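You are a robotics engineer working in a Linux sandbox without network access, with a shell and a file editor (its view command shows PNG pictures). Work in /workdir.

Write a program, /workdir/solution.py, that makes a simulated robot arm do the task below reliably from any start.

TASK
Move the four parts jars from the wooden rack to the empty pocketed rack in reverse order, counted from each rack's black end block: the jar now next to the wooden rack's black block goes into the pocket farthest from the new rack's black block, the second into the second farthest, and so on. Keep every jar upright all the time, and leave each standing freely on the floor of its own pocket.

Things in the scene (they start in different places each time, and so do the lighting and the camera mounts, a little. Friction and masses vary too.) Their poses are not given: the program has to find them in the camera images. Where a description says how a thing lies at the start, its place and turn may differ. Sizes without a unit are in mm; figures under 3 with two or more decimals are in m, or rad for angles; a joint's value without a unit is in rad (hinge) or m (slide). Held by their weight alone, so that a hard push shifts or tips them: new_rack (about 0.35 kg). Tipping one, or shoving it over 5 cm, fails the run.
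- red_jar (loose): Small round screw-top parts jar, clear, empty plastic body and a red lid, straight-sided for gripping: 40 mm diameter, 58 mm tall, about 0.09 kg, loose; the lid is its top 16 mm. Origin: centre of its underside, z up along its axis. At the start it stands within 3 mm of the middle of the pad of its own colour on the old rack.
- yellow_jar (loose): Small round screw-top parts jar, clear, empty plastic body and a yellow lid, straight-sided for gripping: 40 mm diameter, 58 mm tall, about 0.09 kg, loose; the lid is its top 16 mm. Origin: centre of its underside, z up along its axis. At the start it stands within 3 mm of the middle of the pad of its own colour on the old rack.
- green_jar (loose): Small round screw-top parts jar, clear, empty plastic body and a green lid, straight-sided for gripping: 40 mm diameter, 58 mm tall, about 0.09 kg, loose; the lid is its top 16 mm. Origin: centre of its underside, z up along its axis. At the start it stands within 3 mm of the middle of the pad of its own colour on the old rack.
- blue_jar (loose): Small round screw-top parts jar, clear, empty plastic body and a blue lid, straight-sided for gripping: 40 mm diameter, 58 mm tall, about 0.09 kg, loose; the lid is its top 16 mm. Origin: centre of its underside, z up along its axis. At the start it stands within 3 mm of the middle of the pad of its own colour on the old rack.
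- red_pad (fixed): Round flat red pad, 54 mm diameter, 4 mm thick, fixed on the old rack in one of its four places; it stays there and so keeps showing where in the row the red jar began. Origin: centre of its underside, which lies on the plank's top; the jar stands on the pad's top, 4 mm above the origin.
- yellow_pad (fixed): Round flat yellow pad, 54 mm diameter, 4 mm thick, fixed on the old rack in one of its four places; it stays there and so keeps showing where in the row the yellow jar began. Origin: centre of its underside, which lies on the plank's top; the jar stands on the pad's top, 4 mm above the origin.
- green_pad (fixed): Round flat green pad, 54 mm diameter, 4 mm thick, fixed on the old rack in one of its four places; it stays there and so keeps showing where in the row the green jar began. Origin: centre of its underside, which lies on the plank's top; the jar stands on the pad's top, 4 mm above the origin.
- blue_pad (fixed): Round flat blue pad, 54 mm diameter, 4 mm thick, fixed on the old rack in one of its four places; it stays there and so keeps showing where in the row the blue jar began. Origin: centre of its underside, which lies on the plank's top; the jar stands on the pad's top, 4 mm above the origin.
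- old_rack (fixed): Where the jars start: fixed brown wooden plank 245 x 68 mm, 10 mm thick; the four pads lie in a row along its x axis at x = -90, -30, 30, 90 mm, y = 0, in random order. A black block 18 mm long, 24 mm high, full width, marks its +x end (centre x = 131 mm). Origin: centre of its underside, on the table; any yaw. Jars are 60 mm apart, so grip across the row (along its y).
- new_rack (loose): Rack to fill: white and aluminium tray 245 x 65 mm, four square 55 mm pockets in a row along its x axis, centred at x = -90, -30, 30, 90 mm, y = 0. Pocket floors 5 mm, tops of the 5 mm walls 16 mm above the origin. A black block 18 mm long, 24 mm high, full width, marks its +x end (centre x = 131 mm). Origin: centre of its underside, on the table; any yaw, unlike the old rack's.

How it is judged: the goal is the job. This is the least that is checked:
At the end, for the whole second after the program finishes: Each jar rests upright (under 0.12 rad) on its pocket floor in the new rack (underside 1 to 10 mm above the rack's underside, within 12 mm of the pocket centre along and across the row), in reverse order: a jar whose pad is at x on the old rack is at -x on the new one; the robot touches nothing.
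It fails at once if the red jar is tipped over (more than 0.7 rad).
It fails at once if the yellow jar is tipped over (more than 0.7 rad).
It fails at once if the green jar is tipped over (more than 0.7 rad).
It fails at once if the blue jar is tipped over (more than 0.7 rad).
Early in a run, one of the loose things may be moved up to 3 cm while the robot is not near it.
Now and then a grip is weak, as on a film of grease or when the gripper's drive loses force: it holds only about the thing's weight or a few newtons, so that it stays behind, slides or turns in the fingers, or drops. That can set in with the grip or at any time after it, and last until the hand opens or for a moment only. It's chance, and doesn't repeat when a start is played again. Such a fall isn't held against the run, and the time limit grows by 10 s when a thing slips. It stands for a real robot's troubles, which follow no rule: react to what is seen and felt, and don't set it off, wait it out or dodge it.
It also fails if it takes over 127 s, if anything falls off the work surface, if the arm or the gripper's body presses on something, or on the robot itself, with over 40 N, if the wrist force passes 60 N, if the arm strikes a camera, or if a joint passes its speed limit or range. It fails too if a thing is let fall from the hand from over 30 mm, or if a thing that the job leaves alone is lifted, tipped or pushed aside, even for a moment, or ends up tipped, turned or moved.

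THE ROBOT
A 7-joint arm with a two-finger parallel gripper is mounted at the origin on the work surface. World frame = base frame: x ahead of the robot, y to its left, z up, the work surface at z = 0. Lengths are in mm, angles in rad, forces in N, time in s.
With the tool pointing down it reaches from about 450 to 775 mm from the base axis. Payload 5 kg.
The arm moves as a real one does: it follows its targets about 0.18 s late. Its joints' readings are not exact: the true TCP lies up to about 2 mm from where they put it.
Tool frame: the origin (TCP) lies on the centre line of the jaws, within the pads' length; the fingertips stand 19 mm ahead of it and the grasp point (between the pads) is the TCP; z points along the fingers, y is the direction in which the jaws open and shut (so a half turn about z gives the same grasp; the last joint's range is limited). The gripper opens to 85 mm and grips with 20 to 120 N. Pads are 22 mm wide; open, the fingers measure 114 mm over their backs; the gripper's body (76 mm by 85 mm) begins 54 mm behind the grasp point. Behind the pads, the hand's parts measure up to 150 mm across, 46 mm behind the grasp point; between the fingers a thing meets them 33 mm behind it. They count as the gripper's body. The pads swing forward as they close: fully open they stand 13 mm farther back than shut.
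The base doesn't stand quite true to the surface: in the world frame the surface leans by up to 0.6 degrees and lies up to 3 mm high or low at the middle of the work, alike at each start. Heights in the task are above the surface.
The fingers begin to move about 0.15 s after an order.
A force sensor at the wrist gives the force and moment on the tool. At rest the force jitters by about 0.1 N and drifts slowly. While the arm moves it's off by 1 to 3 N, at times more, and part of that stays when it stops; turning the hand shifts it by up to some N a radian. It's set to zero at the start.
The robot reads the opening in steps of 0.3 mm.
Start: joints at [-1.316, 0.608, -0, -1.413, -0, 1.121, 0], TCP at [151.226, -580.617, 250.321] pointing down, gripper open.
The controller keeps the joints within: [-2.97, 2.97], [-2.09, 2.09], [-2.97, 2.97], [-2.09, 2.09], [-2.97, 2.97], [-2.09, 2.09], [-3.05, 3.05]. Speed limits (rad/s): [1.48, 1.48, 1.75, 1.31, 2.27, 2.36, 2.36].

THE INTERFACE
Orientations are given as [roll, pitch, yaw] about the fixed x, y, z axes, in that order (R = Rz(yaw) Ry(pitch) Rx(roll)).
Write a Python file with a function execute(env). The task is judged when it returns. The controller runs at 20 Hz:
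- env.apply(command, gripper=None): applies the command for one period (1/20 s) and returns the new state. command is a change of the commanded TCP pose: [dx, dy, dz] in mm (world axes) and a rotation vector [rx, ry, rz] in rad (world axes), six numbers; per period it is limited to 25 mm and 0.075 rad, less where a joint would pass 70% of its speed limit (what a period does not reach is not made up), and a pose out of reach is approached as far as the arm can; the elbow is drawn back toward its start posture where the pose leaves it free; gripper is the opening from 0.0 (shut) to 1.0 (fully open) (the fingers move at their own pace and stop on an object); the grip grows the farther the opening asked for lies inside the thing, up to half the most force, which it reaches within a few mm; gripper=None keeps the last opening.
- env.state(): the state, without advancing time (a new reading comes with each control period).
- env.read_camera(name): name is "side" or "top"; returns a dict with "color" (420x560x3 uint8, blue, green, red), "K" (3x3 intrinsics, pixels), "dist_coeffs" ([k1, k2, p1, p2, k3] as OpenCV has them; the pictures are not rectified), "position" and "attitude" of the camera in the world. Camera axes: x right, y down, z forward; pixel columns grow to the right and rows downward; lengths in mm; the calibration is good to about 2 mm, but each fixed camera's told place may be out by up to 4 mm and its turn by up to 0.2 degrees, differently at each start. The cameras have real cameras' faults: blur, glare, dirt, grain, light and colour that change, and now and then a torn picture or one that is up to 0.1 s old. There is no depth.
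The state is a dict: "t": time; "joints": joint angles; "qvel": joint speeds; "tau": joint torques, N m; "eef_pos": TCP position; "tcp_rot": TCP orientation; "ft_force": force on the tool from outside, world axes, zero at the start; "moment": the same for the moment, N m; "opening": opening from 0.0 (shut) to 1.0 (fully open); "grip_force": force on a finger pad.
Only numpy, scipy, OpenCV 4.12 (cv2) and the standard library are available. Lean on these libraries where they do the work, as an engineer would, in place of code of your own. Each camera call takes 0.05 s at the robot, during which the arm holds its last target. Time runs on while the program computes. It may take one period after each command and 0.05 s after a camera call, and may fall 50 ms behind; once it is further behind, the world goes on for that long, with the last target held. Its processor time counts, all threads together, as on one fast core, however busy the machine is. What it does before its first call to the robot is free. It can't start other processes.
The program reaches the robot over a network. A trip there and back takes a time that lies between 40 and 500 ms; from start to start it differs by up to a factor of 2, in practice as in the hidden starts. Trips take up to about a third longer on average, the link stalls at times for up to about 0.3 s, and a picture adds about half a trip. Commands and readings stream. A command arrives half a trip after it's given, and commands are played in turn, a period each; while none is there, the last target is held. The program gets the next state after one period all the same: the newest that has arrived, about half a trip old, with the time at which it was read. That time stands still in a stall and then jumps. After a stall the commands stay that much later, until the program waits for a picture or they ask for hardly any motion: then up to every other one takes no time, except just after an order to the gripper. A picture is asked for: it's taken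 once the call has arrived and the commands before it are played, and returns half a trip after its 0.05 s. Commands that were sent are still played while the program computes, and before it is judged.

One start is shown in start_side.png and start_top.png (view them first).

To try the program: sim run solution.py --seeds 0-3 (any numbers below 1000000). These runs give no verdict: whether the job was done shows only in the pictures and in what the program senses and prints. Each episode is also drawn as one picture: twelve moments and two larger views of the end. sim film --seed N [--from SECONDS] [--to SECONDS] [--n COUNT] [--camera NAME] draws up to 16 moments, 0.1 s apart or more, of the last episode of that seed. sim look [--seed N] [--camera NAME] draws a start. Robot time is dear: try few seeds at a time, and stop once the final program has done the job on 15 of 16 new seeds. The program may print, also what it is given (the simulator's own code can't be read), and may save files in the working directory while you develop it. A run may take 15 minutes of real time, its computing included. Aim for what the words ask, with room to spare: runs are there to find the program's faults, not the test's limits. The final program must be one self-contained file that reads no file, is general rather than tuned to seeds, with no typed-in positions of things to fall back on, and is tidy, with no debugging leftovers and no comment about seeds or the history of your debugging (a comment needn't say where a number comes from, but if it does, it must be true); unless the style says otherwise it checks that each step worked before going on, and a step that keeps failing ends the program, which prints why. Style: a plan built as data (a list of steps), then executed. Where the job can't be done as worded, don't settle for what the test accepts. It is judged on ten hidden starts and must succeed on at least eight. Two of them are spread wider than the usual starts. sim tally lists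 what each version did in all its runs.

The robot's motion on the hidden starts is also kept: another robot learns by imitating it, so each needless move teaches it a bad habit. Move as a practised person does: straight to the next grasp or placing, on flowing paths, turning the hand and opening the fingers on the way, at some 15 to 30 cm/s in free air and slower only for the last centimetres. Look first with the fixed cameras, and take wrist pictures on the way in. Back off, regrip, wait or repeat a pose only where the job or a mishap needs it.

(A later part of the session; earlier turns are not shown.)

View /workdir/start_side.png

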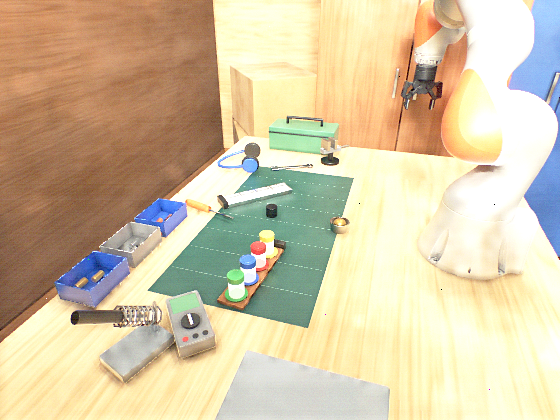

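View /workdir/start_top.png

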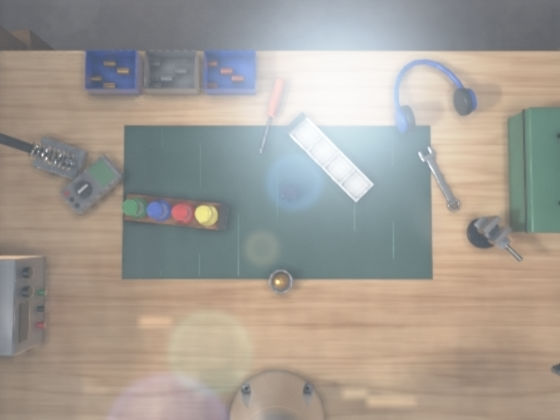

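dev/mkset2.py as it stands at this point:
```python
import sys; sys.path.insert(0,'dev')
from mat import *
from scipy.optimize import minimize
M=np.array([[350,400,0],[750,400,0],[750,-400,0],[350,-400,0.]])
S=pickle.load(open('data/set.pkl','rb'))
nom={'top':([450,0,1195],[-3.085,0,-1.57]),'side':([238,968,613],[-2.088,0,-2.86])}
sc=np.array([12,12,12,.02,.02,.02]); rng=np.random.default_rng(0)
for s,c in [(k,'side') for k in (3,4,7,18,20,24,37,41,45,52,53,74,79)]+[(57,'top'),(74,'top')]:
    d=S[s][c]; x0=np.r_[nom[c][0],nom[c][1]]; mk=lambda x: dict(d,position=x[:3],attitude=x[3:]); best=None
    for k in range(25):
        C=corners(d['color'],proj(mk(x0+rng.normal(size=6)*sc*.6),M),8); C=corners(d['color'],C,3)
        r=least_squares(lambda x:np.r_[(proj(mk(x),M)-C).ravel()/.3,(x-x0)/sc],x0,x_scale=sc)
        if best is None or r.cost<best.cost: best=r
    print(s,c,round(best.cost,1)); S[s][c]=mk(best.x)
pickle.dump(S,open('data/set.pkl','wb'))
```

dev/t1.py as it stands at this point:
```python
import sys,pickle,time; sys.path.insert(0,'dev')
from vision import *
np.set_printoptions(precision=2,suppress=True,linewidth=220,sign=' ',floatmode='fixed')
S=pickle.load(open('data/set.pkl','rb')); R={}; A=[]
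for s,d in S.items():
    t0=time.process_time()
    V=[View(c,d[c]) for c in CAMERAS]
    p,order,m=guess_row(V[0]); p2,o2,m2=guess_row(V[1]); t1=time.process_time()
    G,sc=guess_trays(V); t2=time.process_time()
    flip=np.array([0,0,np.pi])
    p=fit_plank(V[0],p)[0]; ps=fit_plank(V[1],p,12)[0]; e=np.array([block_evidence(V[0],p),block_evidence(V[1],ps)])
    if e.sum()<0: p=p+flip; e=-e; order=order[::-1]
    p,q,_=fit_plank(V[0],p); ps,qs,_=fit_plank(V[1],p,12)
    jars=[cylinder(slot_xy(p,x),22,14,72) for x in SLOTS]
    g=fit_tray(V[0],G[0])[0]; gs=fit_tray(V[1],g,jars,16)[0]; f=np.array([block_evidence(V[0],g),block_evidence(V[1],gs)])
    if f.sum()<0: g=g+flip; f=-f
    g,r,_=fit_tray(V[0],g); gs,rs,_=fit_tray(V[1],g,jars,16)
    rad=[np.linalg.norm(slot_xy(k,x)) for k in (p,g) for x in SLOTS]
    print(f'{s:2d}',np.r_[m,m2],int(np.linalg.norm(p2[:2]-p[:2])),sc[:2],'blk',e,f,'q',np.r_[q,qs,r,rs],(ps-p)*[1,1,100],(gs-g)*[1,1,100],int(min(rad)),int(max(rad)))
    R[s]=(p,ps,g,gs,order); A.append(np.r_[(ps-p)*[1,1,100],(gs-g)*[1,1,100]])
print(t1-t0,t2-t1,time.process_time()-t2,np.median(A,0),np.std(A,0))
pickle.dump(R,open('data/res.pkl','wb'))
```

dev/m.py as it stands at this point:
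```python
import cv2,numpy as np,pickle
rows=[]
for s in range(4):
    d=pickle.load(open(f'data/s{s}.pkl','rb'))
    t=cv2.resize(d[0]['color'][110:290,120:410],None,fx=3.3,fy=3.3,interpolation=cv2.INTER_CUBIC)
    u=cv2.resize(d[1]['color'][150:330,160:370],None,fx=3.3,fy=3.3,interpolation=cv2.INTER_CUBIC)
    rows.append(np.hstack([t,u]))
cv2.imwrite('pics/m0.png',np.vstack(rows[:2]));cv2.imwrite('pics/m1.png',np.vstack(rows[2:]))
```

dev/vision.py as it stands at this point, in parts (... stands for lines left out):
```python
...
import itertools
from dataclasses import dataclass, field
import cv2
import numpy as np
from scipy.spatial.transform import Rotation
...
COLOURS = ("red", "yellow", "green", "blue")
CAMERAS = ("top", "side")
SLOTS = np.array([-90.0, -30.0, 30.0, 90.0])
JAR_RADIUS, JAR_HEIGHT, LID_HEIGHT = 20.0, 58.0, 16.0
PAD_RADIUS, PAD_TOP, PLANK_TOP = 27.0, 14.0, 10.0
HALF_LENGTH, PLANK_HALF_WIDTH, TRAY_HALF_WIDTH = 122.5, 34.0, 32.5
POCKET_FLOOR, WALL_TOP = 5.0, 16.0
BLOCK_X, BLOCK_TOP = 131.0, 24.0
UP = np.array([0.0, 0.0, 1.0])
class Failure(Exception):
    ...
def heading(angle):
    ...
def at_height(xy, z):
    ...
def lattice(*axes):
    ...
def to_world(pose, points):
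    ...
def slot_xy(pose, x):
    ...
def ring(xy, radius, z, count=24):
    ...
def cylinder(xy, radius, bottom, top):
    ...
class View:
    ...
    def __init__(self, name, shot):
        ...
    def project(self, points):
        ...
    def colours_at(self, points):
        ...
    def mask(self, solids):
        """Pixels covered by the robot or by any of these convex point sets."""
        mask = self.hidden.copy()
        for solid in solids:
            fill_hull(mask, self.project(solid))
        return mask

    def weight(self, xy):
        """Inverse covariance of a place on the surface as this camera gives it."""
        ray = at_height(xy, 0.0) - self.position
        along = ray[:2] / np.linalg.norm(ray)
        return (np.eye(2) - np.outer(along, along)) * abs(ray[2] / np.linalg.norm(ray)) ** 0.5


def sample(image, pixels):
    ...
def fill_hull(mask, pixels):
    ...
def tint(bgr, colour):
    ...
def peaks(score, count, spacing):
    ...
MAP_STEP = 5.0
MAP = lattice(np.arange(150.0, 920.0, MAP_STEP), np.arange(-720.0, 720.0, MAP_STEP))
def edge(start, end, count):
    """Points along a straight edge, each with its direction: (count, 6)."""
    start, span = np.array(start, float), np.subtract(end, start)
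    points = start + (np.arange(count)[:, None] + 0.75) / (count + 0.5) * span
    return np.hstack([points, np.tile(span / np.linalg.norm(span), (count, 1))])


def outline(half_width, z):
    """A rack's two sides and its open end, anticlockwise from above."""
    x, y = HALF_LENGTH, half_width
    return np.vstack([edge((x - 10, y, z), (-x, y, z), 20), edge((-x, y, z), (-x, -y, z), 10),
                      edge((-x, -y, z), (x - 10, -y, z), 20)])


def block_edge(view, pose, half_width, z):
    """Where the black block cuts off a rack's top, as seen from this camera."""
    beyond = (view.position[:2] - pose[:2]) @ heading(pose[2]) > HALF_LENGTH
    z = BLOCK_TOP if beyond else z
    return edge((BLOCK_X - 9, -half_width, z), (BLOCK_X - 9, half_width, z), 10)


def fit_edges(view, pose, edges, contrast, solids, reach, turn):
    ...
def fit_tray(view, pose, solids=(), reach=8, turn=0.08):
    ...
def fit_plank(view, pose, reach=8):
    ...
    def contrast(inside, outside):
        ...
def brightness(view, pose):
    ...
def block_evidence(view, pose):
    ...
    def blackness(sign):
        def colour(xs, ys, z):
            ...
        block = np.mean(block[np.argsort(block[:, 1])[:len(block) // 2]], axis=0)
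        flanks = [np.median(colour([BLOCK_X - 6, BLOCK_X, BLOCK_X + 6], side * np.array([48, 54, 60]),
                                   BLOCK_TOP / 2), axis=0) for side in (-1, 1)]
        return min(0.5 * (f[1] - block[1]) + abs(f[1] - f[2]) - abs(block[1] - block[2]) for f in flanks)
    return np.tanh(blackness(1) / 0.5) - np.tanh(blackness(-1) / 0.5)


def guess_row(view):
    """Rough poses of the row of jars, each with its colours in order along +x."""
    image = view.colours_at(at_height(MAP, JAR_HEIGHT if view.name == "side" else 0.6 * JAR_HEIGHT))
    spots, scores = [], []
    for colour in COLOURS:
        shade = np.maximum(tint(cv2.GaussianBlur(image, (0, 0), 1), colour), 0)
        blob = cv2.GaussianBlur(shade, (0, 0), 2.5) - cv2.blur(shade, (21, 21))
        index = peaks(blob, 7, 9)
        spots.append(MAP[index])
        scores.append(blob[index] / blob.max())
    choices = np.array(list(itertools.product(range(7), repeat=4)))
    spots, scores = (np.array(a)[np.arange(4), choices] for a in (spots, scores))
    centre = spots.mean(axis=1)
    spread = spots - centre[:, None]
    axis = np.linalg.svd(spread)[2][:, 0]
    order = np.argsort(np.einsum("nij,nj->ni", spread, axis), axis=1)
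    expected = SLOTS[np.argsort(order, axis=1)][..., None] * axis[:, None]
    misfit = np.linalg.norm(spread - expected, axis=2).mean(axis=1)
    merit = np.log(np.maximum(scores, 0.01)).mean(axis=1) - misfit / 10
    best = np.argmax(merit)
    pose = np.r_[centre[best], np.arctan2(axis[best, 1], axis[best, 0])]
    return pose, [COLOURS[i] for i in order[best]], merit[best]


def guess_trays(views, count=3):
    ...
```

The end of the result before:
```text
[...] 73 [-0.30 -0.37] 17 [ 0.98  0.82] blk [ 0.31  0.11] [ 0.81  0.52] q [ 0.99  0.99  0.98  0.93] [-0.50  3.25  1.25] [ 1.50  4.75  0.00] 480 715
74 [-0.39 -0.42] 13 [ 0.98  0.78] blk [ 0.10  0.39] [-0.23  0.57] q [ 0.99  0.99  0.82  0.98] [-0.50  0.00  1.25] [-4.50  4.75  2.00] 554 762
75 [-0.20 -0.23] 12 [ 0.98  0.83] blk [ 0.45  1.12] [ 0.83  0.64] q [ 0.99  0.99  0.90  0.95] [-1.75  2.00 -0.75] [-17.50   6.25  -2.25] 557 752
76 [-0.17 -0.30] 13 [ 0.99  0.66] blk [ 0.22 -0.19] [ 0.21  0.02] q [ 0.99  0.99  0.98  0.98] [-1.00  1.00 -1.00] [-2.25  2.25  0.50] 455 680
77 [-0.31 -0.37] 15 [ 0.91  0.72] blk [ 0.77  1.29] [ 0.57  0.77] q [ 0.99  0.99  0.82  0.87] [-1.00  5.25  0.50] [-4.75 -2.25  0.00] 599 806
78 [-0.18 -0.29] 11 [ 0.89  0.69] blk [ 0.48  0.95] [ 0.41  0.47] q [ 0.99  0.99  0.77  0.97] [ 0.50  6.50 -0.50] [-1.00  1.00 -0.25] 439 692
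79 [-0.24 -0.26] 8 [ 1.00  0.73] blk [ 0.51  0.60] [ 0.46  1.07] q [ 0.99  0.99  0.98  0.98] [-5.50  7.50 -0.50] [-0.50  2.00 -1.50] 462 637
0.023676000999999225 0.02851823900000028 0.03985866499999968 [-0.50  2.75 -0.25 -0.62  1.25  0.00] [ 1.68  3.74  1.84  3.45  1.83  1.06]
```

```bash
cd /workdir; cat > dev/show.py <<'E'
import sys,pickle; sys.path.insert(0,'dev')
from vision import *
S=pickle.load(open('data/set.pkl','rb')); R=pickle.load(open('data/res.pkl','rb'))
T=[]
for a in sys.argv[1:]:
    s=int(a[1:]); k=0 if a[0]=='o' else 2
    for j,c in enumerate(CAMERAS):
        v=View(c,S[s][c]); p=R[s][k+j]; u=v.project(at_height(p[:2],20)).astype(int)-66; Z=2.4
        im=S[s][c]['color'][u[1]:u[1]+132,u[0]:u[0]+132].astype(np.float32); im=np.clip(im*100/np.median(im),0,255).astype(np.uint8)
        im=cv2.resize(im,None,fx=Z,fy=Z,interpolation=cv2.INTER_CUBIC)
        P=[(x,y,24) for x in (122,140) for y in(-33,33)]+[(-122.5,y,13) for y in (-33,33)]
        for q in (v.project(to_world(p,P))-u+.5)*Z: cv2.circle(im,tuple(q.astype(int)),1,(255,0,255),-1)
        cv2.putText(im,a,(3,15),0,.5,(255,255,255)); T.append(im)
while len(T)%6: T.append(T[0]*0)
cv2.imwrite('pics/m0.png',np.vstack([np.hstack(T[i:i+6]) for i in range(0,len(T),6)]))
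E
python3 dev/show.py o4 o19 o20 o26 o38 o39 o76 o54 n22 n38 n47 n9 n70 n75 n74
```

View /workdir/pics/m0.png

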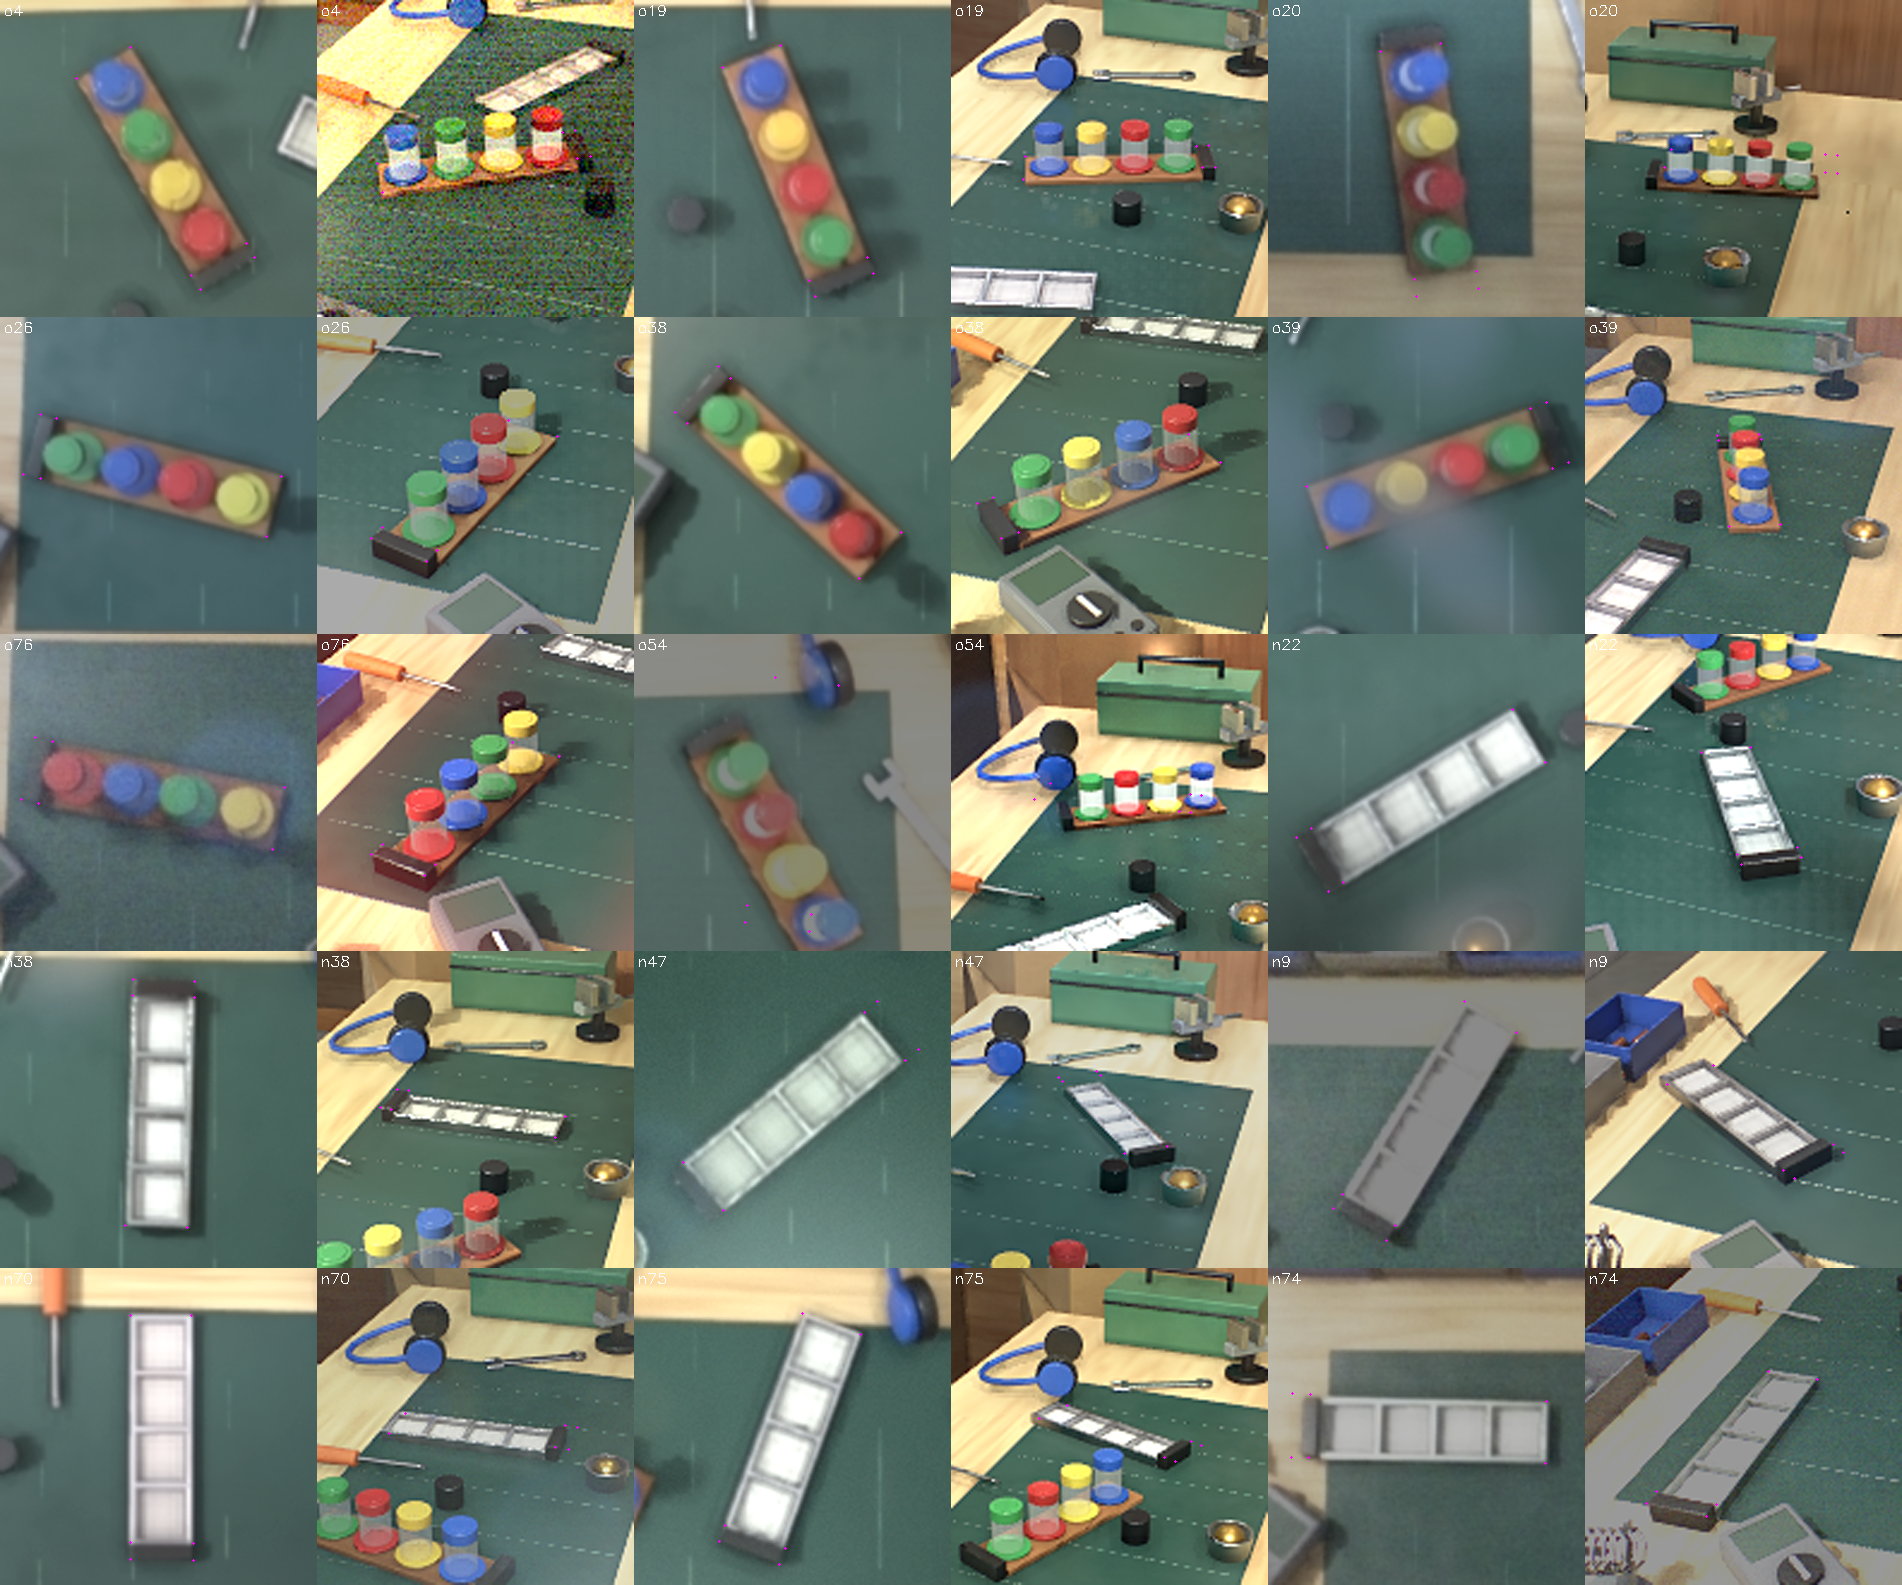

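```bash
cd /workdir; python3 - <<'E'
s=open('dev/vision.py').read()
a=s.index('def block_edge'); b=s.index('def guess_row')
s=s[:a]+'''def box(x_range, half_width, top):
    return lattice(x_range, [-half_width, half_width], [0.0, top]).reshape(-1, 3)


def block_edges(view, pose, half_width, rack_top):
    """The black block's silhouette against the table, as this camera sees it."""
    corners = box([BLOCK_X - 9, BLOCK_X + 9], half_width, BLOCK_TOP)
    hull = cv2.convexHull(view.project(to_world(pose, corners)), clockwise=True, returnPoints=False)
    corners = corners[hull.ravel()]
    edges = np.vstack([edge(a, b, int(np.linalg.norm(b - a) / 5))
                       for a, b in zip(corners, np.roll(corners, -1, axis=0))])
    body = to_world(pose, box([-HALF_LENGTH, HALF_LENGTH + 3], half_width + 2, rack_top + 2))
    return edges[~view.covered(to_world(pose, edges[:, :3]), [body])]


def block_contrast(inside, outside):
    """How much darker and less green the inside is; a shadow is only darker."""
    mix = np.array([0.0, 1.0, -0.6], np.float32)
    return np.clip((outside - inside) @ mix / (outside[..., 1] + inside[..., 1]) * 3, -0.3, 1.0)


@dataclass
class Fit:
    pose: np.ndarray
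    support: float  # share of the rack's edge points that lie on a clear edge
    block: float  # contrast of the black block


def fit_rack(view, pose, size, edges, contrast, solids):
    """Slide a rack's edges and its block's silhouette over a picture, coarse to fine.

    contrast(inside, outside) rates the colours on the two sides of the rack's own edges.
    """
    free = 1 - cv2.dilate(view.mask(solids), np.ones((3, 3), np.uint8)).astype(np.float32)
    count = len(edges)
    edges = np.vstack([edges, block_edges(view, pose, *size)])
    for step, reach in ((4.0, 4), (2.0, 2), (1.0, 2), (0.4, 2)):
        pixels = view.project(to_world(pose, edges[:, :3]))
        tangent = view.project(to_world(pose, edges[:, :3] + edges[:, 3:])) - pixels
        inward = tangent[:, ::-1] * [1, -1] / np.linalg.norm(tangent, axis=1, keepdims=True)
        inward *= 1.5 if step > 2 else 1.0
        poses = poses_around(pose, step, reach, 2)
        pixels = view.project(to_world(poses, edges[:, :3]))
        inside, outside = sample(view.image, pixels + inward), sample(view.image, pixels - inward)
        strength = np.hstack([contrast(inside[:, :count], outside[:, :count]),
                              block_contrast(inside[:, count:], outside[:, count:])])
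        seen = sample(free, pixels)
        best = np.argmax((np.arcsinh(strength / 0.1) * seen).sum(axis=1) / (seen.sum(axis=1) + 5))
        pose = poses[best]
    strength, seen = strength[best], seen[best]
    return Fit(pose, (strength[:count] > 0.06) @ seen[:count] / (seen[:count].sum() + 1),
               np.minimum(strength[count:], 0.5) @ seen[count:] / (seen[count:].sum() + 4))


def poses_around(pose, step, shifts, turns):
    shift = step * np.arange(-shifts, shifts + 1)
    return pose + lattice(shift, shift, step / 100 * np.arange(-turns, turns + 1)).reshape(-1, 3)


def brightness(view, pose):
    """The level of the bright parts of a rack."""
    spots = lattice(np.linspace(-110, 110, 23), np.linspace(-40, 40, 9), [PLANK_TOP])
    return np.percentile(view.colours_at(to_world([pose], spots.reshape(-1, 3))), 80)


def fit_tray(view, pose, solids):
    level = brightness(view, pose)

    def contrast(inside, outside):
        step = (inside - outside) / level
        return np.maximum(step @ [0.5, 0.2, 0.3], 0.25 * np.linalg.norm(step, axis=-1))

    size = TRAY_HALF_WIDTH, WALL_TOP
    return fit_rack(view, pose, size, outline(view, pose, *size), contrast, solids)


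def fit_plank(view, pose):
    level = brightness(view, pose)

    def contrast(inside, outside):
        step = (inside - outside) / level
        return 2 * np.linalg.norm(step - 0.6 * step.mean(axis=-1, keepdims=True), axis=-1)

    size = PLANK_HALF_WIDTH, PLANK_TOP
    around = np.cross(UP, ring((0, 0), 1.0, 0.0, 16))
    pads = [np.hstack([ring((x, 0), PAD_RADIUS, PAD_TOP - 2, 16), around]) for x in SLOTS]
    jars = [cylinder(slot_xy(pose, x), JAR_RADIUS - 2, PAD_TOP + 4, PAD_TOP + JAR_HEIGHT) for x in SLOTS]
    return fit_rack(view, pose, size, np.vstack([outline(view, pose, *size)] + pads), contrast, jars)


def orient(views, guess, fit):
    """Fit a rack both ways round; returns the fits with the block at +x, and their lead."""
    ways = []
    for turn in (0.0, np.pi):
        rough = fit(views[0], guess + [0, 0, turn]).pose
        ways.append([fit(view, rough) for view in views])
    lead = sum(a.block - b.block for a, b in zip(*ways))
    return ways[int(lead < 0)], abs(lead), ways[int(lead >= 0)]


'''+s[b:]
a=s.index('def outline'); b=s.index('def box')
s=s[:a]+'''def outline(view, pose, half_width, z):
    """The visible rim of a rack's top, anticlockwise from above."""
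    x, y = HALF_LENGTH, half_width
    seen_over_block = (view.position[:2] - pose[:2]) @ heading(pose[2]) > x
    end = (x, BLOCK_TOP) if seen_over_block else (x - 2, z)
    return np.vstack([edge((x - 10, y, z), (-x, y, z), 20),
                      edge((-x, y, z), (-x, -y, z), 10),
                      edge((-x, -y, z), (x - 10, -y, z), 20),
                      edge((end[0], -y, end[1]), (end[0], y, end[1]), 10)])


'''+s[b:]
s=s.replace('''    def weight(self, xy):''','''    def covered(self, points, solids):
        return sample(self.mask(solids), self.project(points)[None])[0] > 0

    def weight(self, xy):''')
s=s.replace("index = peaks(blob, 7, 9)","blob *= WITHIN_REACH\n        index = peaks(blob, 7, 9)")
s=s.replace("\n\n\ndef edge(","\nWITHIN_REACH = abs(np.linalg.norm(MAP, axis=2) - 575) < 295\n\n\ndef edge(")
open('dev/vision.py','w').write(s)
E
cat > dev/t1.py <<'E'
import sys,pickle,time; sys.path.insert(0,'dev')
from vision import *
np.set_printoptions(precision=2,suppress=True,linewidth=220,sign=' ',floatmode='fixed')
S=pickle.load(open('data/set.pkl','rb')); R={}; A=[]; R0=pickle.load(open('data/res.pkl','rb')); L=[]
for s,d in S.items():
    t0=time.process_time()
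    V=[View(c,d[c]) for c in CAMERAS]
    p,order,m=max((guess_row(v) for v in V),key=lambda g:g[2])
    G,sc=guess_trays(V)
    P,l1,Pw=orient(V,p,fit_plank); p,ps=P[0].pose,P[1].pose
    jars=[cylinder(slot_xy(p,x),22,14,72) for x in SLOTS]
    T,l2,Tw=orient(V,G[0],lambda v,q:fit_tray(v,q,jars)); g,gs=T[0].pose,T[1].pose
    a=np.r_[(ps-p)*[1,1,100],(gs-g)*[1,1,100]]; fl=[int(np.cos(p[2]-R0[s][0][2])<0),int(np.cos(g[2]-R0[s][2][2])<0)]
    L.append([a.block-b.block for a,b in zip(P+T,Pw+Tw)])
    if min(l1,l2)<.3 or abs(a).max()>4 or any(fl) or min(f.support for f in P+T)<.8: print(f'{s:2d}',fl,np.array(L[-1]),np.array([f.support for f in P+T]),a)
    R[s]=(p,ps,g,gs,order); A.append(a)
print(time.process_time()-t0,np.median(A,0),1.48*np.median(abs(A-np.median(A,0)),0)); print(np.percentile(L,[0,5,50],axis=0))
pickle.dump(R,open('data/res.pkl','wb'))
E
python3 dev/t1.py
```

```text
 0 [0, 0] [ 0.06  0.21  0.02  0.41] [ 0.98  0.99  0.98  0.98] [ 0.40  1.40  0.00 -1.60  1.40  0.00]
 1 [0, 0] [-0.02  0.42  0.09  0.22] [ 0.99  0.99  0.98  0.98] [ 1.00  4.40  1.00  0.00  2.60  0.00]
 5 [1, 0] [-0.12  0.12  0.09  0.28] [ 0.99  0.98  0.93  0.89] [  3.80 -13.60  -0.20   5.00   3.40   0.40]
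 7 [0, 0] [ 0.07  0.13  0.03  0.12] [ 0.99  0.98  0.98  0.98] [ 0.00 -1.00  0.40  1.40 -1.00  0.40]
 9 [0, 0] [ 0.13  0.37  0.12  0.28] [ 0.99  0.98  0.72  0.95] [ 0.20 -1.80  0.20  1.20 -2.60 -2.00]
10 [0, 0] [ 0.04  0.23  0.04  0.20] [ 0.99  0.99  0.98  0.97] [-1.00  1.00 -0.60  0.40  1.60 -1.00]
11 [0, 0] [-0.00  0.20 -0.01  0.36] [ 0.99  0.99  0.98  0.98] [-1.00  3.00  0.00  0.00  1.60  1.00]
12 [0, 0] [ 0.12  0.14  0.08  0.31] [ 0.99  0.99  0.95  0.97] [  0.00  11.00   0.00   3.60   5.00   0.00]
13 [0, 0] [ 0.08  0.19  0.07  0.40] [ 0.99  0.98  0.93  0.97] [ 0.00  2.40  0.00  5.00  2.40  1.00]
15 [0, 0] [ 0.01  0.25  0.12  0.17] [ 0.99  0.99  0.97  0.79] [-1.60  2.00  2.40 -0.40  2.00 -0.40]
17 [0, 0] [ 0.07 -0.04  0.09  0.28] [ 0.99  0.98  0.98  0.98] [-0.40  2.40 -0.40  1.00  1.40  1.00]
18 [0, 0] [ 0.04  0.20  0.03  0.32] [ 0.99  0.99  0.92  0.97] [ 0.40  5.80  1.00  0.40  0.00  1.00]
20 [1, 0] [ 0.08  0.34  0.13  0.09] [ 0.99  0.97  0.98  0.97] [ 3.60 23.20 11.00 -1.20  8.20  3.00]
21 [0, 0] [ 0.09  0.12  0.06  0.16] [ 0.99  0.99  0.98  0.92] [-0.60  2.60  1.00  0.60  2.00  0.60]
22 [0, 0] [ 0.10  0.34  0.00  0.34] [ 0.99  0.99  0.95  0.98] [-4.60  3.00 -0.60 -0.40  0.00 -0.40]
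23 [0, 0] [ 0.09  0.39  0.06  0.35] [ 0.99  0.99  0.98  0.98] [ 1.20  5.00  0.60 -0.40  1.60  0.40]
24 [0, 0] [ 0.11  0.18  0.08  0.35] [ 0.99  0.99  0.98  0.98] [-1.80  1.40 -1.60  1.40  0.60 -0.40]
26 [0, 0] [-0.03  0.31  0.06  0.03] [ 0.99  0.99  0.98  0.97] [-1.00  1.20  0.00 -0.40  2.00  0.80]
27 [1, 0] [-0.07  0.12  0.07  0.29] [ 0.99  0.98  0.98  0.98] [  7.40 -13.80   0.00  -1.00  -0.40   0.00]
28 [0, 0] [ 0.02  0.29  0.05  0.11] [ 0.99  0.98  0.98  0.98] [-2.40  1.60  0.40 -1.00  1.00 -1.60]
29 [0, 0] [ 0.03  0.07  0.07  0.09] [ 0.99  0.98  0.98  0.98] [ 0.00 -0.40  0.00  0.00  1.60 -0.60]
30 [0, 0] [ 0.05  0.31  0.08  0.35] [ 0.99  0.99  0.95  0.98] [  0.00   1.60   0.60  15.00  12.20   0.40]
31 [0, 0] [ 0.10  0.14  0.02  0.28] [ 0.99  0.99  0.98  0.98] [-1.00  2.00  0.80 -1.00  0.00  0.00]
32 [1, 0] [-0.05  0.09  0.02  0.42] [ 0.99  0.98  0.98  0.93] [  8.20 -15.80   0.80  -0.40  -1.00   1.00]
33 [0, 0] [ 0.08  0.08  0.11  0.32] [ 0.99  0.98  0.98  0.98] [-1.80  6.80 -0.20 -1.00  0.00  0.00]
34 [0, 0] [ 0.12  0.13  0.05  0.42] [ 0.99  0.98  0.98  0.97] [-1.00  1.60  0.00 -0.40  2.00 -1.00]
35 [0, 0] [ 0.08  0.20  0.11  0.30] [ 0.99  0.99  0.98  0.98] [-0.40  5.40 -1.00  1.00  0.60 -0.40]
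36 [0, 0] [ 0.07  0.37  0.09  0.42] [ 0.98  0.99  0.97  0.98] [-2.00  5.40 -2.00 -0.60  2.00 -1.60]
37 [0, 0] [ 0.07  0.34  0.05  0.31] [ 0.99  0.98  0.98  0.98] [ 1.00  6.60 -0.20 -0.40  3.60  1.00]
38 [0, 0] [ 0.03  0.31  0.06  0.23] [ 0.99  0.99  0.98  0.98] [ 0.00  2.40 -0.40  0.60  1.00  1.40]
39 [0, 0] [ 0.10 -0.07  0.00  0.36] [ 0.99  0.99  0.98  0.98] [-1.00  2.80 -0.40 -0.40  0.20 -0.60]
40 [0, 0] [ 0.05  0.36 -0.00  0.32] [ 0.99  0.99  0.98  0.98] [-1.40  5.40  0.40  0.00 -0.40 -0.40]
42 [0, 0] [ 0.02  0.28  0.09  0.36] [ 0.99  0.99  0.98  0.98] [-1.40 -0.40 -1.40  0.00  0.80 -0.80]
43 [0, 0] [ 0.06  0.41  0.13 -0.08] [ 0.99  0.98  0.97  0.97] [ 2.00  0.00  0.00 -0.40  3.40  1.40]
44 [0, 0] [ 0.04  0.22  0.05  0.32] [ 0.99  0.99  0.98  0.97] [-1.40  2.60  0.40  1.00  3.00  0.00]
45 [1, 0] [ 0.04  0.40  0.08  0.31] [ 0.99  0.99  0.98  0.98] [ 1.60 -1.60 -0.40  0.40  0.60  1.60]
46 [0, 0] [ 0.05  0.21  0.05  0.32] [ 0.99  0.99  0.98  0.98] [ 0.40  3.40 -0.60 -0.60  0.20 -0.40]
47 [0, 1] [ 0.06  0.36  0.02  0.37] [ 0.99  0.99  0.98  0.98] [-2.00 -0.80  0.40  0.20  1.40 -0.40]
50 [0, 0] [ 0.07  0.17  0.09  0.43] [ 0.99  0.99  0.98  0.95] [-1.00  0.60 -2.00 -1.00  0.00  2.00]
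51 [0, 0] [ 0.07  0.02  0.07  0.41] [ 0.99  0.98  0.98  0.95] [-0.60  3.80  0.60 -0.60  1.40  0.80]
53 [0, 0] [ 0.03  0.29  0.02  0.40] [ 0.99  0.99  0.98  0.98] [ 4.20  9.20  4.20  1.00  0.00  0.60]
54 [1, 0] [ 0.09  0.38  0.03  0.32] [ 0.99  0.99  0.98  0.98] [-1.00  1.00  1.00 -1.00 -0.40  0.00]
55 [0, 0] [ 0.02  0.01  0.06  0.35] [ 0.99  0.98  0.98  0.97] [-0.60  8.80  0.00  2.00  1.00 -0.40]
56 [0, 0] [-0.04  0.18  0.09  0.31] [ 0.99  0.99  0.98  0.98] [ 0.00 -0.80 -0.40  0.60  2.80  0.00]
57 [1, 0] [-0.04  0.05 -0.01  0.47] [ 0.99  0.84  0.98  0.92] [ 11.00 -15.60   0.40  -1.00  -0.20   1.00]
58 [0, 0] [ 0.01  0.11  0.06  0.17] [ 0.99  0.98  0.92  0.95] [-0.20  5.40 -0.40 10.60 12.40  1.20]
59 [0, 0] [ 0.05  0.13  0.04  0.32] [ 0.99  0.99  0.98  0.97] [-2.40  6.40 -0.40  0.40  0.60  0.00]
61 [0, 0] [ 0.06  0.24  0.14  0.41] [ 0.98  0.98  0.98  0.98] [-3.00 -0.80 -0.40  0.40  0.80 -1.00]
62 [0, 0] [ 0.04 -0.04  0.06  0.40] [ 0.99  0.99  0.97  0.97] [-0.40  1.20  0.00 -1.00  2.40  0.00]
63 [0, 0] [ 0.08  0.10  0.05  0.38] [ 0.99  0.99  0.93  0.97] [-0.80  5.60  0.00  0.40  0.40  0.80]
64 [1, 0] [-0.00  0.14  0.01  0.31] [ 0.96  0.98  0.93  0.98] [ 3.80 -5.40  0.80  0.20  0.40  0.60]
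65 [0, 0] [ 0.01  0.15  0.17  0.32] [ 0.99  0.98  0.98  0.98] [-2.00  5.60  0.40 -0.40  1.00  0.40]
67 [0, 0] [ 0.12 -0.08  0.18  0.31] [ 0.99  0.99  0.87  0.98] [  0.00   3.00  -0.40 -10.00  14.00   0.00]
68 [0, 0] [ 0.10  0.18  0.09  0.19] [ 0.99  0.99  0.98  0.98] [-0.40  0.40 -1.60 -1.40 -0.20  1.00]
69 [0, 0] [ 0.09  0.40  0.23  0.00] [ 0.99  0.98  0.93  0.78] [-0.60 -2.40  0.00 -1.40  0.60  1.40]
70 [0, 0] [ 0.06  0.21  0.09  0.27] [ 0.99  0.99  0.98  0.98] [ 1.00  2.60  0.00 -0.40  1.00 -1.00]
72 [0, 0] [ 0.04  0.09 -0.00  0.18] [ 0.99  0.99  0.98  0.98] [-0.40  9.00  2.00  0.00  1.00  0.60]
74 [0, 0] [ 0.08  0.32 -0.01  0.37] [ 0.99  0.98  0.93  0.98] [-0.60 -0.60  1.00 -4.60  5.60  2.00]
77 [1, 0] [-0.10  0.10  0.14  0.28] [ 0.99  0.93  0.84  0.97] [  9.40 -14.00  -0.80   1.00   1.60  -1.00]
78 [0, 0] [ 0.11  0.38  0.13  0.38] [ 0.99  0.98  0.79  0.98] [ 1.60  5.60  0.00 -8.00 14.40  0.40]
79 [0, 0] [ 0.13  0.34  0.04  0.38] [ 0.99  0.99  0.98  0.97] [-4.00  6.00 -2.00 -0.60  2.00 -0.60]
0.12433521300000017 [-0.40  2.10  0.00  0.00  1.00  0.00] [ 1.18  2.52  0.74  0.89  1.48  0.89]
[[-0.12 -0.08 -0.01 -0.08]
 [-0.04  0.00 -0.00  0.09]
 [ 0.06  0.25  0.07  0.32]]
```

```bash
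cd /workdir; python3 - <<'E'
s=open('dev/vision.py').read()
a=s.index('def edge('); b=s.index('def guess_row')
s=s[:a]+'''@dataclass
class Prism:
    """An upright part of a rack's model; faces with the same name share a colour."""
    footprint: np.ndarray
    bottom: float
    top: float
    side_face: str
    top_face: str


def rectangle(x, y, half_x, half_y):
    return np.array([x, y]) + np.array([(-1, -1), (1, -1), (1, 1), (-1, 1)]) * [half_x, half_y]


def tray_model():
    half_x, half_y = HALF_LENGTH, TRAY_HALF_WIDTH
    walls = [(rectangle(0, y, half_x, 2.5), f"side {y}") for y in (-30, 30)]
    walls += [(rectangle(x, 0, 2.5, half_y - 1), f"end {x}") for x in (-120, 120)]
    walls += [(rectangle(x, 0, 2.5, half_y - 5), "divider") for x in (-60, 0, 60)]
    return [Prism(rectangle(0, 0, half_x - 4, half_y - 4), 4, POCKET_FLOOR, "floor", "floor"),
            Prism(rectangle(BLOCK_X, 0, 9, half_y), 0, BLOCK_TOP, "block", "block"),
            *(Prism(footprint, 0, WALL_TOP, name, "rim") for footprint, name in walls)]


def plank_model():
    parts = [Prism(rectangle(0, 0, HALF_LENGTH, PLANK_HALF_WIDTH), 0, PLANK_TOP, "edge", "plank"),
             Prism(rectangle(BLOCK_X, 0, 9, PLANK_HALF_WIDTH), 0, BLOCK_TOP, "block", "block")]
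    top = PAD_TOP + JAR_HEIGHT
    for x in SLOTS:
        pad, jar = (ring((x, 0), radius, 0)[:, :2] for radius in (PAD_RADIUS, JAR_RADIUS))
        parts += [Prism(pad, PLANK_TOP, PAD_TOP, f"pad {x}", f"pad {x}"),
                  Prism(jar, PAD_TOP + 12, top - LID_HEIGHT, f"body {x}", f"body {x}"),
                  Prism(jar, top - LID_HEIGHT, top, f"lid {x}", f"lid {x}")]
    return parts


def render(view, model, pose, corner, shape):
    """How much of each pixel of a window each face covers: {face: array}."""
    zoom = 3
    slices = []
    for part in model:
        heights = np.linspace(part.bottom, part.top, int((part.top - part.bottom) / 2) + 2)
        footprint = to_world(pose, at_height(part.footprint, 0.0))
        pixels = view.project(footprint + heights[:, None, None] * UP)
        pixels = np.round(((pixels - corner + 0.5) * zoom - 0.5) * 16).astype(np.int32)
        slices += [(z, part.top_face if z == part.top else part.side_face, polygon)
                   for z, polygon in zip(heights, pixels)]
    faces = sorted({face for _, face, _ in slices})
    labels = np.zeros((shape[0] * zoom, shape[1] * zoom), np.uint8)
    # Seen from above, a higher slice always covers a lower one.
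    for _, face, polygon in sorted(slices, key=lambda item: item[0]):
        cv2.fillConvexPoly(labels, polygon, faces.index(face) + 1, shift=4)
    cover = {}
    for label, face in enumerate(faces, 1):
        share = cv2.resize((labels == label).astype(np.float32), shape[::-1], interpolation=cv2.INTER_AREA)
        cover[face] = cv2.GaussianBlur(share, (5, 5), 0.9)
    return cover


def grow(mask, pixels):
    disc = cv2.getStructuringElement(cv2.MORPH_ELLIPSE, (2 * pixels + 1,) * 2)
    return cv2.dilate(mask.astype(np.uint8), disc)


def poses_around(pose, step, shifts, turns):
    shift = step * np.arange(-shifts, shifts + 1)
    return pose + lattice(shift, shift, step / 100 * np.arange(-turns, turns + 1)).reshape(-1, 3)


@dataclass
class Fit:
    pose: np.ndarray
    match: float  # share of what stands out from the background that the model explains
    block: float  # how black the place of the end block is


def fit_rack(view, model, pose, solids=()):
    """The nearby pose at which a rack's faces, each of a free colour, best explain a picture."""
    for step, shifts, turns, stride in ((4.0, 4, 2, 5), (2.0, 2, 1, 3), (1.0, 1, 1, 1), (0.5, 1, 1, 1)):
        bounds = to_world(pose, lattice([-150, 150], [-45, 45], [0, 75]).reshape(-1, 3))
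        corner, window = view.window(bounds, 8)
        image, blocked = view.image[window], view.mask(solids)[window]
        faces = render(view, model, pose, corner, blocked.shape)
        whole = sum(faces.values())
        hole = grow(whole > 0.3, int(2 + step))
        behind = cv2.inpaint(cv2.convertScaleAbs(image), hole | (blocked & grow(hole, 4)), 2,
                             cv2.INPAINT_NS).astype(np.float32)
        rows, cols = (index[::stride] for index in np.nonzero(whole > 0.03))
        cover = np.stack([face[rows, cols] for face in faces.values()], axis=1)

        spots = view.on_level(np.c_[cols, rows] + corner, PAD_TOP) - at_height(pose[:2], 0.0)
        poses = poses_around(pose, step, shifts, turns)
        pixels = view.project(to_world(poses, to_world((0, 0, -pose[2]), spots))) - corner
        seen = sample(1 - blocked.astype(np.float32), pixels)
        actual, ground = sample(image, pixels), sample(behind, pixels)
        own = (actual - (1 - whole[rows, cols, None]) * ground) * seen[..., None]
        normal = (cover.T * seen[:, None] ** 2) @ cover + 0.01 * np.eye(len(faces), dtype=np.float32)
        moments = cover.T @ (own * seen[..., None])
        misfit = (own ** 2).sum(axis=(1, 2)) - (np.linalg.solve(normal, moments) * moments).sum(axis=(1, 2))
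        salience = (((actual - ground) * seen[..., None]) ** 2).sum(axis=(1, 2))
        best = np.argmax(salience - misfit)
        pose = poses[best]

    # The block is darker and greyer than what lies behind it; a shadow is only darker.
    weight = (faces["block"][rows, cols] > 0.8) * seen[best]
    (_, green, red), (_, green_behind, red_behind) = np.log(actual[best].T), np.log(ground[best].T)
    blackness = 0.5 * (green_behind - green) + abs(green_behind - red_behind) - abs(green - red)
    block = np.clip(blackness, -0.2, 0.5) @ weight / (weight.sum() + 20)
    return Fit(pose, 1 - misfit[best] / (salience[best] + 1), block)


def orient(views, model, guess, solids=()):
    """Fit a rack both ways round; returns the fits with the block at +x, and their lead."""
    ways = []
    for turn in (0.0, np.pi):
        first = fit_rack(views[0], model, guess + [0, 0, turn], solids)
        ways.append([first, fit_rack(views[1], model, first.pose, solids)])
    lead = sum(a.block - b.block for a, b in zip(*ways))
    return ways[int(lead < 0)], abs(lead), ways[int(lead >= 0)]


'''+s[b:]
a=s.index('    def covered'); b=s.index('    def weight')
s=s[:a]+'''    def on_level(self, pixels, z):
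        """Where the rays through pixels meet the level z."""
        rays = at_height(pixels, 1.0) @ np.linalg.inv(self.K).T @ self.axes.T
        return self.position + rays * (z - self.position[2]) / rays[..., 2:]

    def window(self, points, margin):
        """Top left pixel and index of the part of the picture around some points."""
        pixels, size = self.project(points), np.array(self.hidden.shape[::-1])
        low = np.clip(pixels.min(axis=0) - margin, 0, size - 8).astype(int)
        high = np.clip(pixels.max(axis=0) + margin, low + 8, size).astype(int)
        return low.astype(np.float32), np.s_[low[1]:high[1], low[0]:high[0]]

'''+s[b:]
open('dev/vision.py','w').write(s)
t=open('dev/t1.py').read()
t=t.replace("orient(V,p,fit_plank)","orient(V,plank_model(),p)").replace("orient(V,G[0],lambda v,q:fit_tray(v,q,jars))","orient(V,tray_model(),G[0],jars)").replace("support","match").replace("<.8:","<.7:")
t=t.replace("    R[s]=","    Q.append([f.match for f in P+T])\n    R[s]=").replace("L=[]","L=[];Q=[]")+"print(np.percentile(Q,[0,5,50],axis=0))\n"
open('dev/t1.py','w').write(t)
E
OMP_NUM_THREADS=1 python3 dev/t1.py
```

```text
 0 [0, 0] [ 0.14  0.32  0.02  0.40] [ 0.96  0.89  0.99  0.98] [ 0.00  0.00  0.00 -4.00  8.00  0.00]
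 1 [0, 0] [-0.02  0.32  0.14  0.17] [ 0.94  0.80  0.96  0.94] [ 0.00 -8.00  0.00  2.00  4.00 -2.00]
 2 [0, 0] [ 0.11  0.35  0.14  0.22] [ 0.96  0.92  0.97  0.94] [ 2.00 -4.00  0.00  0.00  8.00  0.00]
 3 [0, 0] [ 0.13  0.30  0.07  0.22] [ 0.96  0.87  0.98  0.95] [ 0.00 -8.00  0.00 -2.00  0.00  0.00]
 4 [0, 0] [ 0.10  0.08  0.11  0.25] [ 0.97  0.83  0.97  0.93] [ 6.00 -6.00 10.00  0.00  0.00  0.00]
 5 [1, 0] [ 0.18  0.01  0.09  0.31] [ 0.96  0.87  0.96  0.96] [ 0.00  0.00  2.00  0.00  4.00  2.00]
 6 [0, 0] [ 0.13  0.32  0.23  0.09] [ 0.95  0.91  0.97  0.92] [  0.00   0.00   0.00  14.00 -20.00   4.00]
 7 [0, 0] [ 0.12  0.09  0.24  0.25] [ 0.97  0.91  0.97  0.97] [ 1.00 -1.00  1.00  0.00  0.00  0.00]
 8 [0, 0] [ 0.10  0.38  0.25  0.02] [ 0.96  0.83  0.98  0.93] [  0.00   0.00   0.00  20.00 -20.00   2.00]
10 [0, 0] [ 0.11  0.23  0.11  0.18] [ 0.97  0.92  0.99  0.93] [ 0.00  0.00  0.00  0.00  0.00  0.00]
11 [0, 0] [ 0.04  0.17  0.04  0.25] [ 0.93  0.93  0.98  0.95] [ 0.00 -4.00  0.00  0.00  0.00  0.00]
13 [0, 0] [ 0.16  0.22  0.13  0.54] [ 0.94  0.90  0.96  0.90] [ 0.00  0.00  0.00  0.00  4.00  4.00]
15 [0, 0] [ 0.03  0.20  0.26  0.24] [ 0.88  0.77  0.98  0.96] [  6.00 -10.00  -2.00  -4.00   8.00   0.00]
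16 [0, 0] [ 0.09  0.24  0.08  0.37] [ 0.97  0.87  0.97  0.96] [ 0.00 -8.00  0.00  0.00  4.00  0.00]
18 [0, 0] [ 0.04  0.23  0.22  0.39] [ 0.96  0.77  0.98  0.93] [ 4.00 -8.00  0.00  0.00  0.00  0.00]
19 [0, 0] [ 0.08  0.31  0.30  0.37] [ 0.96  0.89  0.97  0.96] [ 4.00 -8.00  0.00  0.00  4.00  0.00]
20 [0, 0] [ 0.22  0.26  0.19  0.33] [ 0.94  0.71  0.93  0.93] [  4.00  20.00   2.00   0.00   6.00   2.00]
22 [0, 0] [ 0.21  0.30  0.11  0.38] [ 0.98  0.77  0.96  0.96] [ 6.50 -8.00 -2.50 -7.00  4.00 -1.00]
23 [0, 0] [-0.15  0.33  0.21  0.24] [ 0.92  0.91  0.96  0.98] [ 0.00 -4.00  0.00 -2.00  8.00  0.00]
24 [0, 0] [ 0.13  0.26  0.23  0.35] [ 0.97  0.73  0.97  0.95] [ 0.00 -8.00 -4.00  0.00  0.00  0.00]
25 [0, 0] [ 0.22  0.30  0.08  0.39] [ 0.96  0.88  0.95  0.96] [ 0.00  0.00  0.00 -4.00 12.00  0.00]
26 [0, 0] [-0.09  0.29  0.18  0.02] [ 0.94  0.89  0.95  0.87] [ 1.00  1.00 -1.00  0.00  0.00  0.00]
27 [1, 0] [ 0.09  0.15  0.16  0.19] [ 0.97  0.91  0.98  0.96] [-1.00 -3.00 -1.00  0.00  0.00  0.00]
29 [1, 0] [ 0.08  0.02  0.03  0.12] [ 0.95  0.83  0.98  0.93] [ 0.00  4.00  0.00  0.00  0.00  0.00]
31 [0, 0] [ 0.13  0.25  0.14  0.25] [ 0.97  0.85  0.97  0.98] [ 4.00 -8.00  0.00  0.00  0.00  0.00]
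32 [1, 0] [ 0.04  0.12  0.04  0.46] [ 0.92  0.90  0.96  0.97] [ 0.00  0.00  0.00  0.00  2.00 -2.00]
35 [0, 0] [ 0.26  0.30  0.27  0.43] [ 0.97  0.76  0.96  0.98] [ 0.00 -8.00  0.00  0.00  4.00  0.00]
36 [0, 0] [ 0.10  0.36  0.16  0.45] [ 0.96  0.91  0.97  0.97] [ 0.00  0.00  0.00 -4.00  8.00  0.00]
37 [0, 0] [ 0.18  0.37  0.13  0.24] [ 0.95  0.86  0.99  0.94] [  8.00   4.00   0.00  10.00 -20.00   2.00]
38 [0, 0] [-0.00  0.33  0.08  0.13] [ 0.88  0.83  0.95  0.89] [  0.00   0.00   0.00  12.00   4.00   0.00]
39 [0, 0] [ 0.21  0.10  0.01  0.28] [ 0.91  0.89  0.97  0.99] [ 0.00 -8.00  0.00  0.00  4.00  0.00]
41 [0, 0] [ 0.12  0.42  0.24  0.32] [ 0.86  0.93  0.97  0.95] [ 0.00  0.00  0.00 -4.00  8.00  0.00]
42 [0, 0] [ 0.00  0.39  0.10  0.30] [ 0.93  0.87  0.95  0.95] [ 0.00  0.00  0.00  0.00  8.00  0.00]
43 [0, 0] [ 0.11  0.43  0.30 -0.01] [ 0.94  0.91  0.96  0.93] [ -2.00   0.00  -2.00   1.00 -21.00  -1.00]
44 [0, 0] [ 0.11  0.28  0.10  0.16] [ 0.92  0.90  0.98  0.88] [ 0.00  0.00  0.00 -4.00 -4.00  0.00]
46 [0, 1] [ 0.05  0.34  0.11  0.09] [ 0.96  0.91  0.97  0.95] [  2.00   0.00  -2.00   0.00 -16.00   0.00]
47 [0, 0] [ 0.09  0.34  0.01  0.38] [ 0.95  0.89  0.97  0.97] [ 2.00 -4.00 -2.00 -3.00  8.00 -1.00]
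48 [0, 0] [-0.03  0.28  0.03  0.34] [ 0.96  0.90  0.98  0.92] [ 0.00  0.00  0.00  0.00  0.00  0.00]
49 [0, 0] [ 0.12  0.42  0.12  0.37] [ 0.93  0.90  0.95  0.95] [ 4.00 -4.00  0.00 -4.00  6.00  0.00]
51 [0, 0] [-0.02  0.19  0.02  0.42] [ 0.97  0.92  0.98  0.95] [ 0.00  0.00  0.00  0.00  0.00  0.00]
52 [0, 0] [ 0.07  0.22 -0.01  0.36] [ 0.96  0.81  0.97  0.94] [ 4.00 -8.00  0.00  0.00  0.00  4.00]
53 [0, 0] [ 0.03  0.21  0.12  0.28] [ 0.96  0.76  0.99  0.97] [ 1.00  1.00  1.00  0.50  0.00  0.00]
56 [0, 0] [-0.03  0.28  0.14  0.14] [ 0.89  0.89  1.00  0.91] [ 0.00  4.00  0.00  0.00  0.00  0.00]
57 [1, 0] [ 0.08  0.30  0.08  0.52] [ 0.96  0.92  0.96  0.96] [  0.00   0.00   0.00   0.00  16.00   0.00]
58 [0, 0] [ 0.18  0.19  0.10  0.15] [ 0.89  0.81  0.96  0.97] [ 2.00 -8.00  4.00  0.00  0.00  0.00]
61 [0, 0] [ 0.15  0.23  0.20  0.45] [ 0.95  0.89  0.97  0.97] [ 6.00 -8.00 -2.00 -2.00  4.00 -2.00]
62 [0, 0] [ 0.07  0.17  0.06  0.41] [ 0.97  0.92  0.97  0.96] [ 0.00 -8.00 -2.00 -3.00  3.00 -1.00]
63 [0, 0] [ 0.13  0.28  0.19  0.22] [ 0.97  0.90  0.95  0.94] [ 0.00  0.00  0.00 -4.00  8.00  0.00]
64 [1, 0] [ 0.07  0.09  0.01  0.25] [ 0.97  0.86  0.95  0.95] [ 0.00  0.00  0.00  0.00  4.00  0.00]
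65 [0, 0] [-0.08  0.28  0.33  0.34] [ 0.96  0.92  0.95  0.93] [ 2.00  0.00  2.00  0.00  2.00 -2.00]
67 [0, 0] [ 0.19  0.08  0.17  0.20] [ 0.93  0.90  0.98  0.97] [ 2.00 -7.00  0.00 -2.00  4.00  0.00]
69 [0, 0] [ 0.14  0.46  0.35 -0.08] [ 0.96  0.86  0.93  0.94] [ 0.00  0.00  0.00  0.00  0.00  0.00]
70 [0, 0] [-0.01  0.22  0.05  0.29] [ 0.95  0.88  0.95  0.96] [ 4.00 -4.00  0.00 -4.00  8.00  0.00]
71 [0, 0] [ 0.28  0.03  0.27  0.16] [ 0.86  0.88  0.96  0.90] [ 0.00  0.00  0.00  0.00  4.00  4.00]
72 [0, 0] [ 0.03  0.29  0.07  0.26] [ 0.92  0.82  0.92  0.94] [ 4.00  0.00  0.00  0.00  4.00  4.00]
74 [0, 0] [ 0.19  0.28  0.05  0.24] [ 0.94  0.81  0.94  0.95] [ 4.00 -8.00  0.00 -4.00  8.00  0.00]
75 [0, 0] [ 0.15  0.48  0.19  0.42] [ 0.95  0.89  0.97  0.96] [ 0.00  0.00  0.00 -4.00  8.00  0.00]
76 [1, 0] [-0.04  0.11  0.01  0.01] [ 0.91  0.83  0.96  0.92] [ 2.00 -4.00 -2.00  4.00  4.00  4.00]
77 [1, 0] [ 0.14  0.28  0.23  0.44] [ 0.93  0.93  0.97  0.94] [ 0.00  0.00  0.00  0.00  4.00  0.00]
79 [0, 0] [ 0.24  0.28  0.13  0.39] [ 0.95  0.79  0.98  0.95] [-4.00 -4.00 -8.00 -1.00 -1.00 -1.00]
0.37638769499999825 [ 0.00  0.00  0.00  0.00  2.00  0.00] [ 0.00  0.00  0.00  0.00  2.96  0.00]
[[-0.15  0.01 -0.01 -0.08]
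 [-0.03  0.08  0.01  0.02]
 [ 0.11  0.28  0.14  0.30]]
[[ 0.86  0.71  0.92  0.87]
 [ 0.89  0.76  0.95  0.90]
 [ 0.95  0.89  0.97  0.95]]
```

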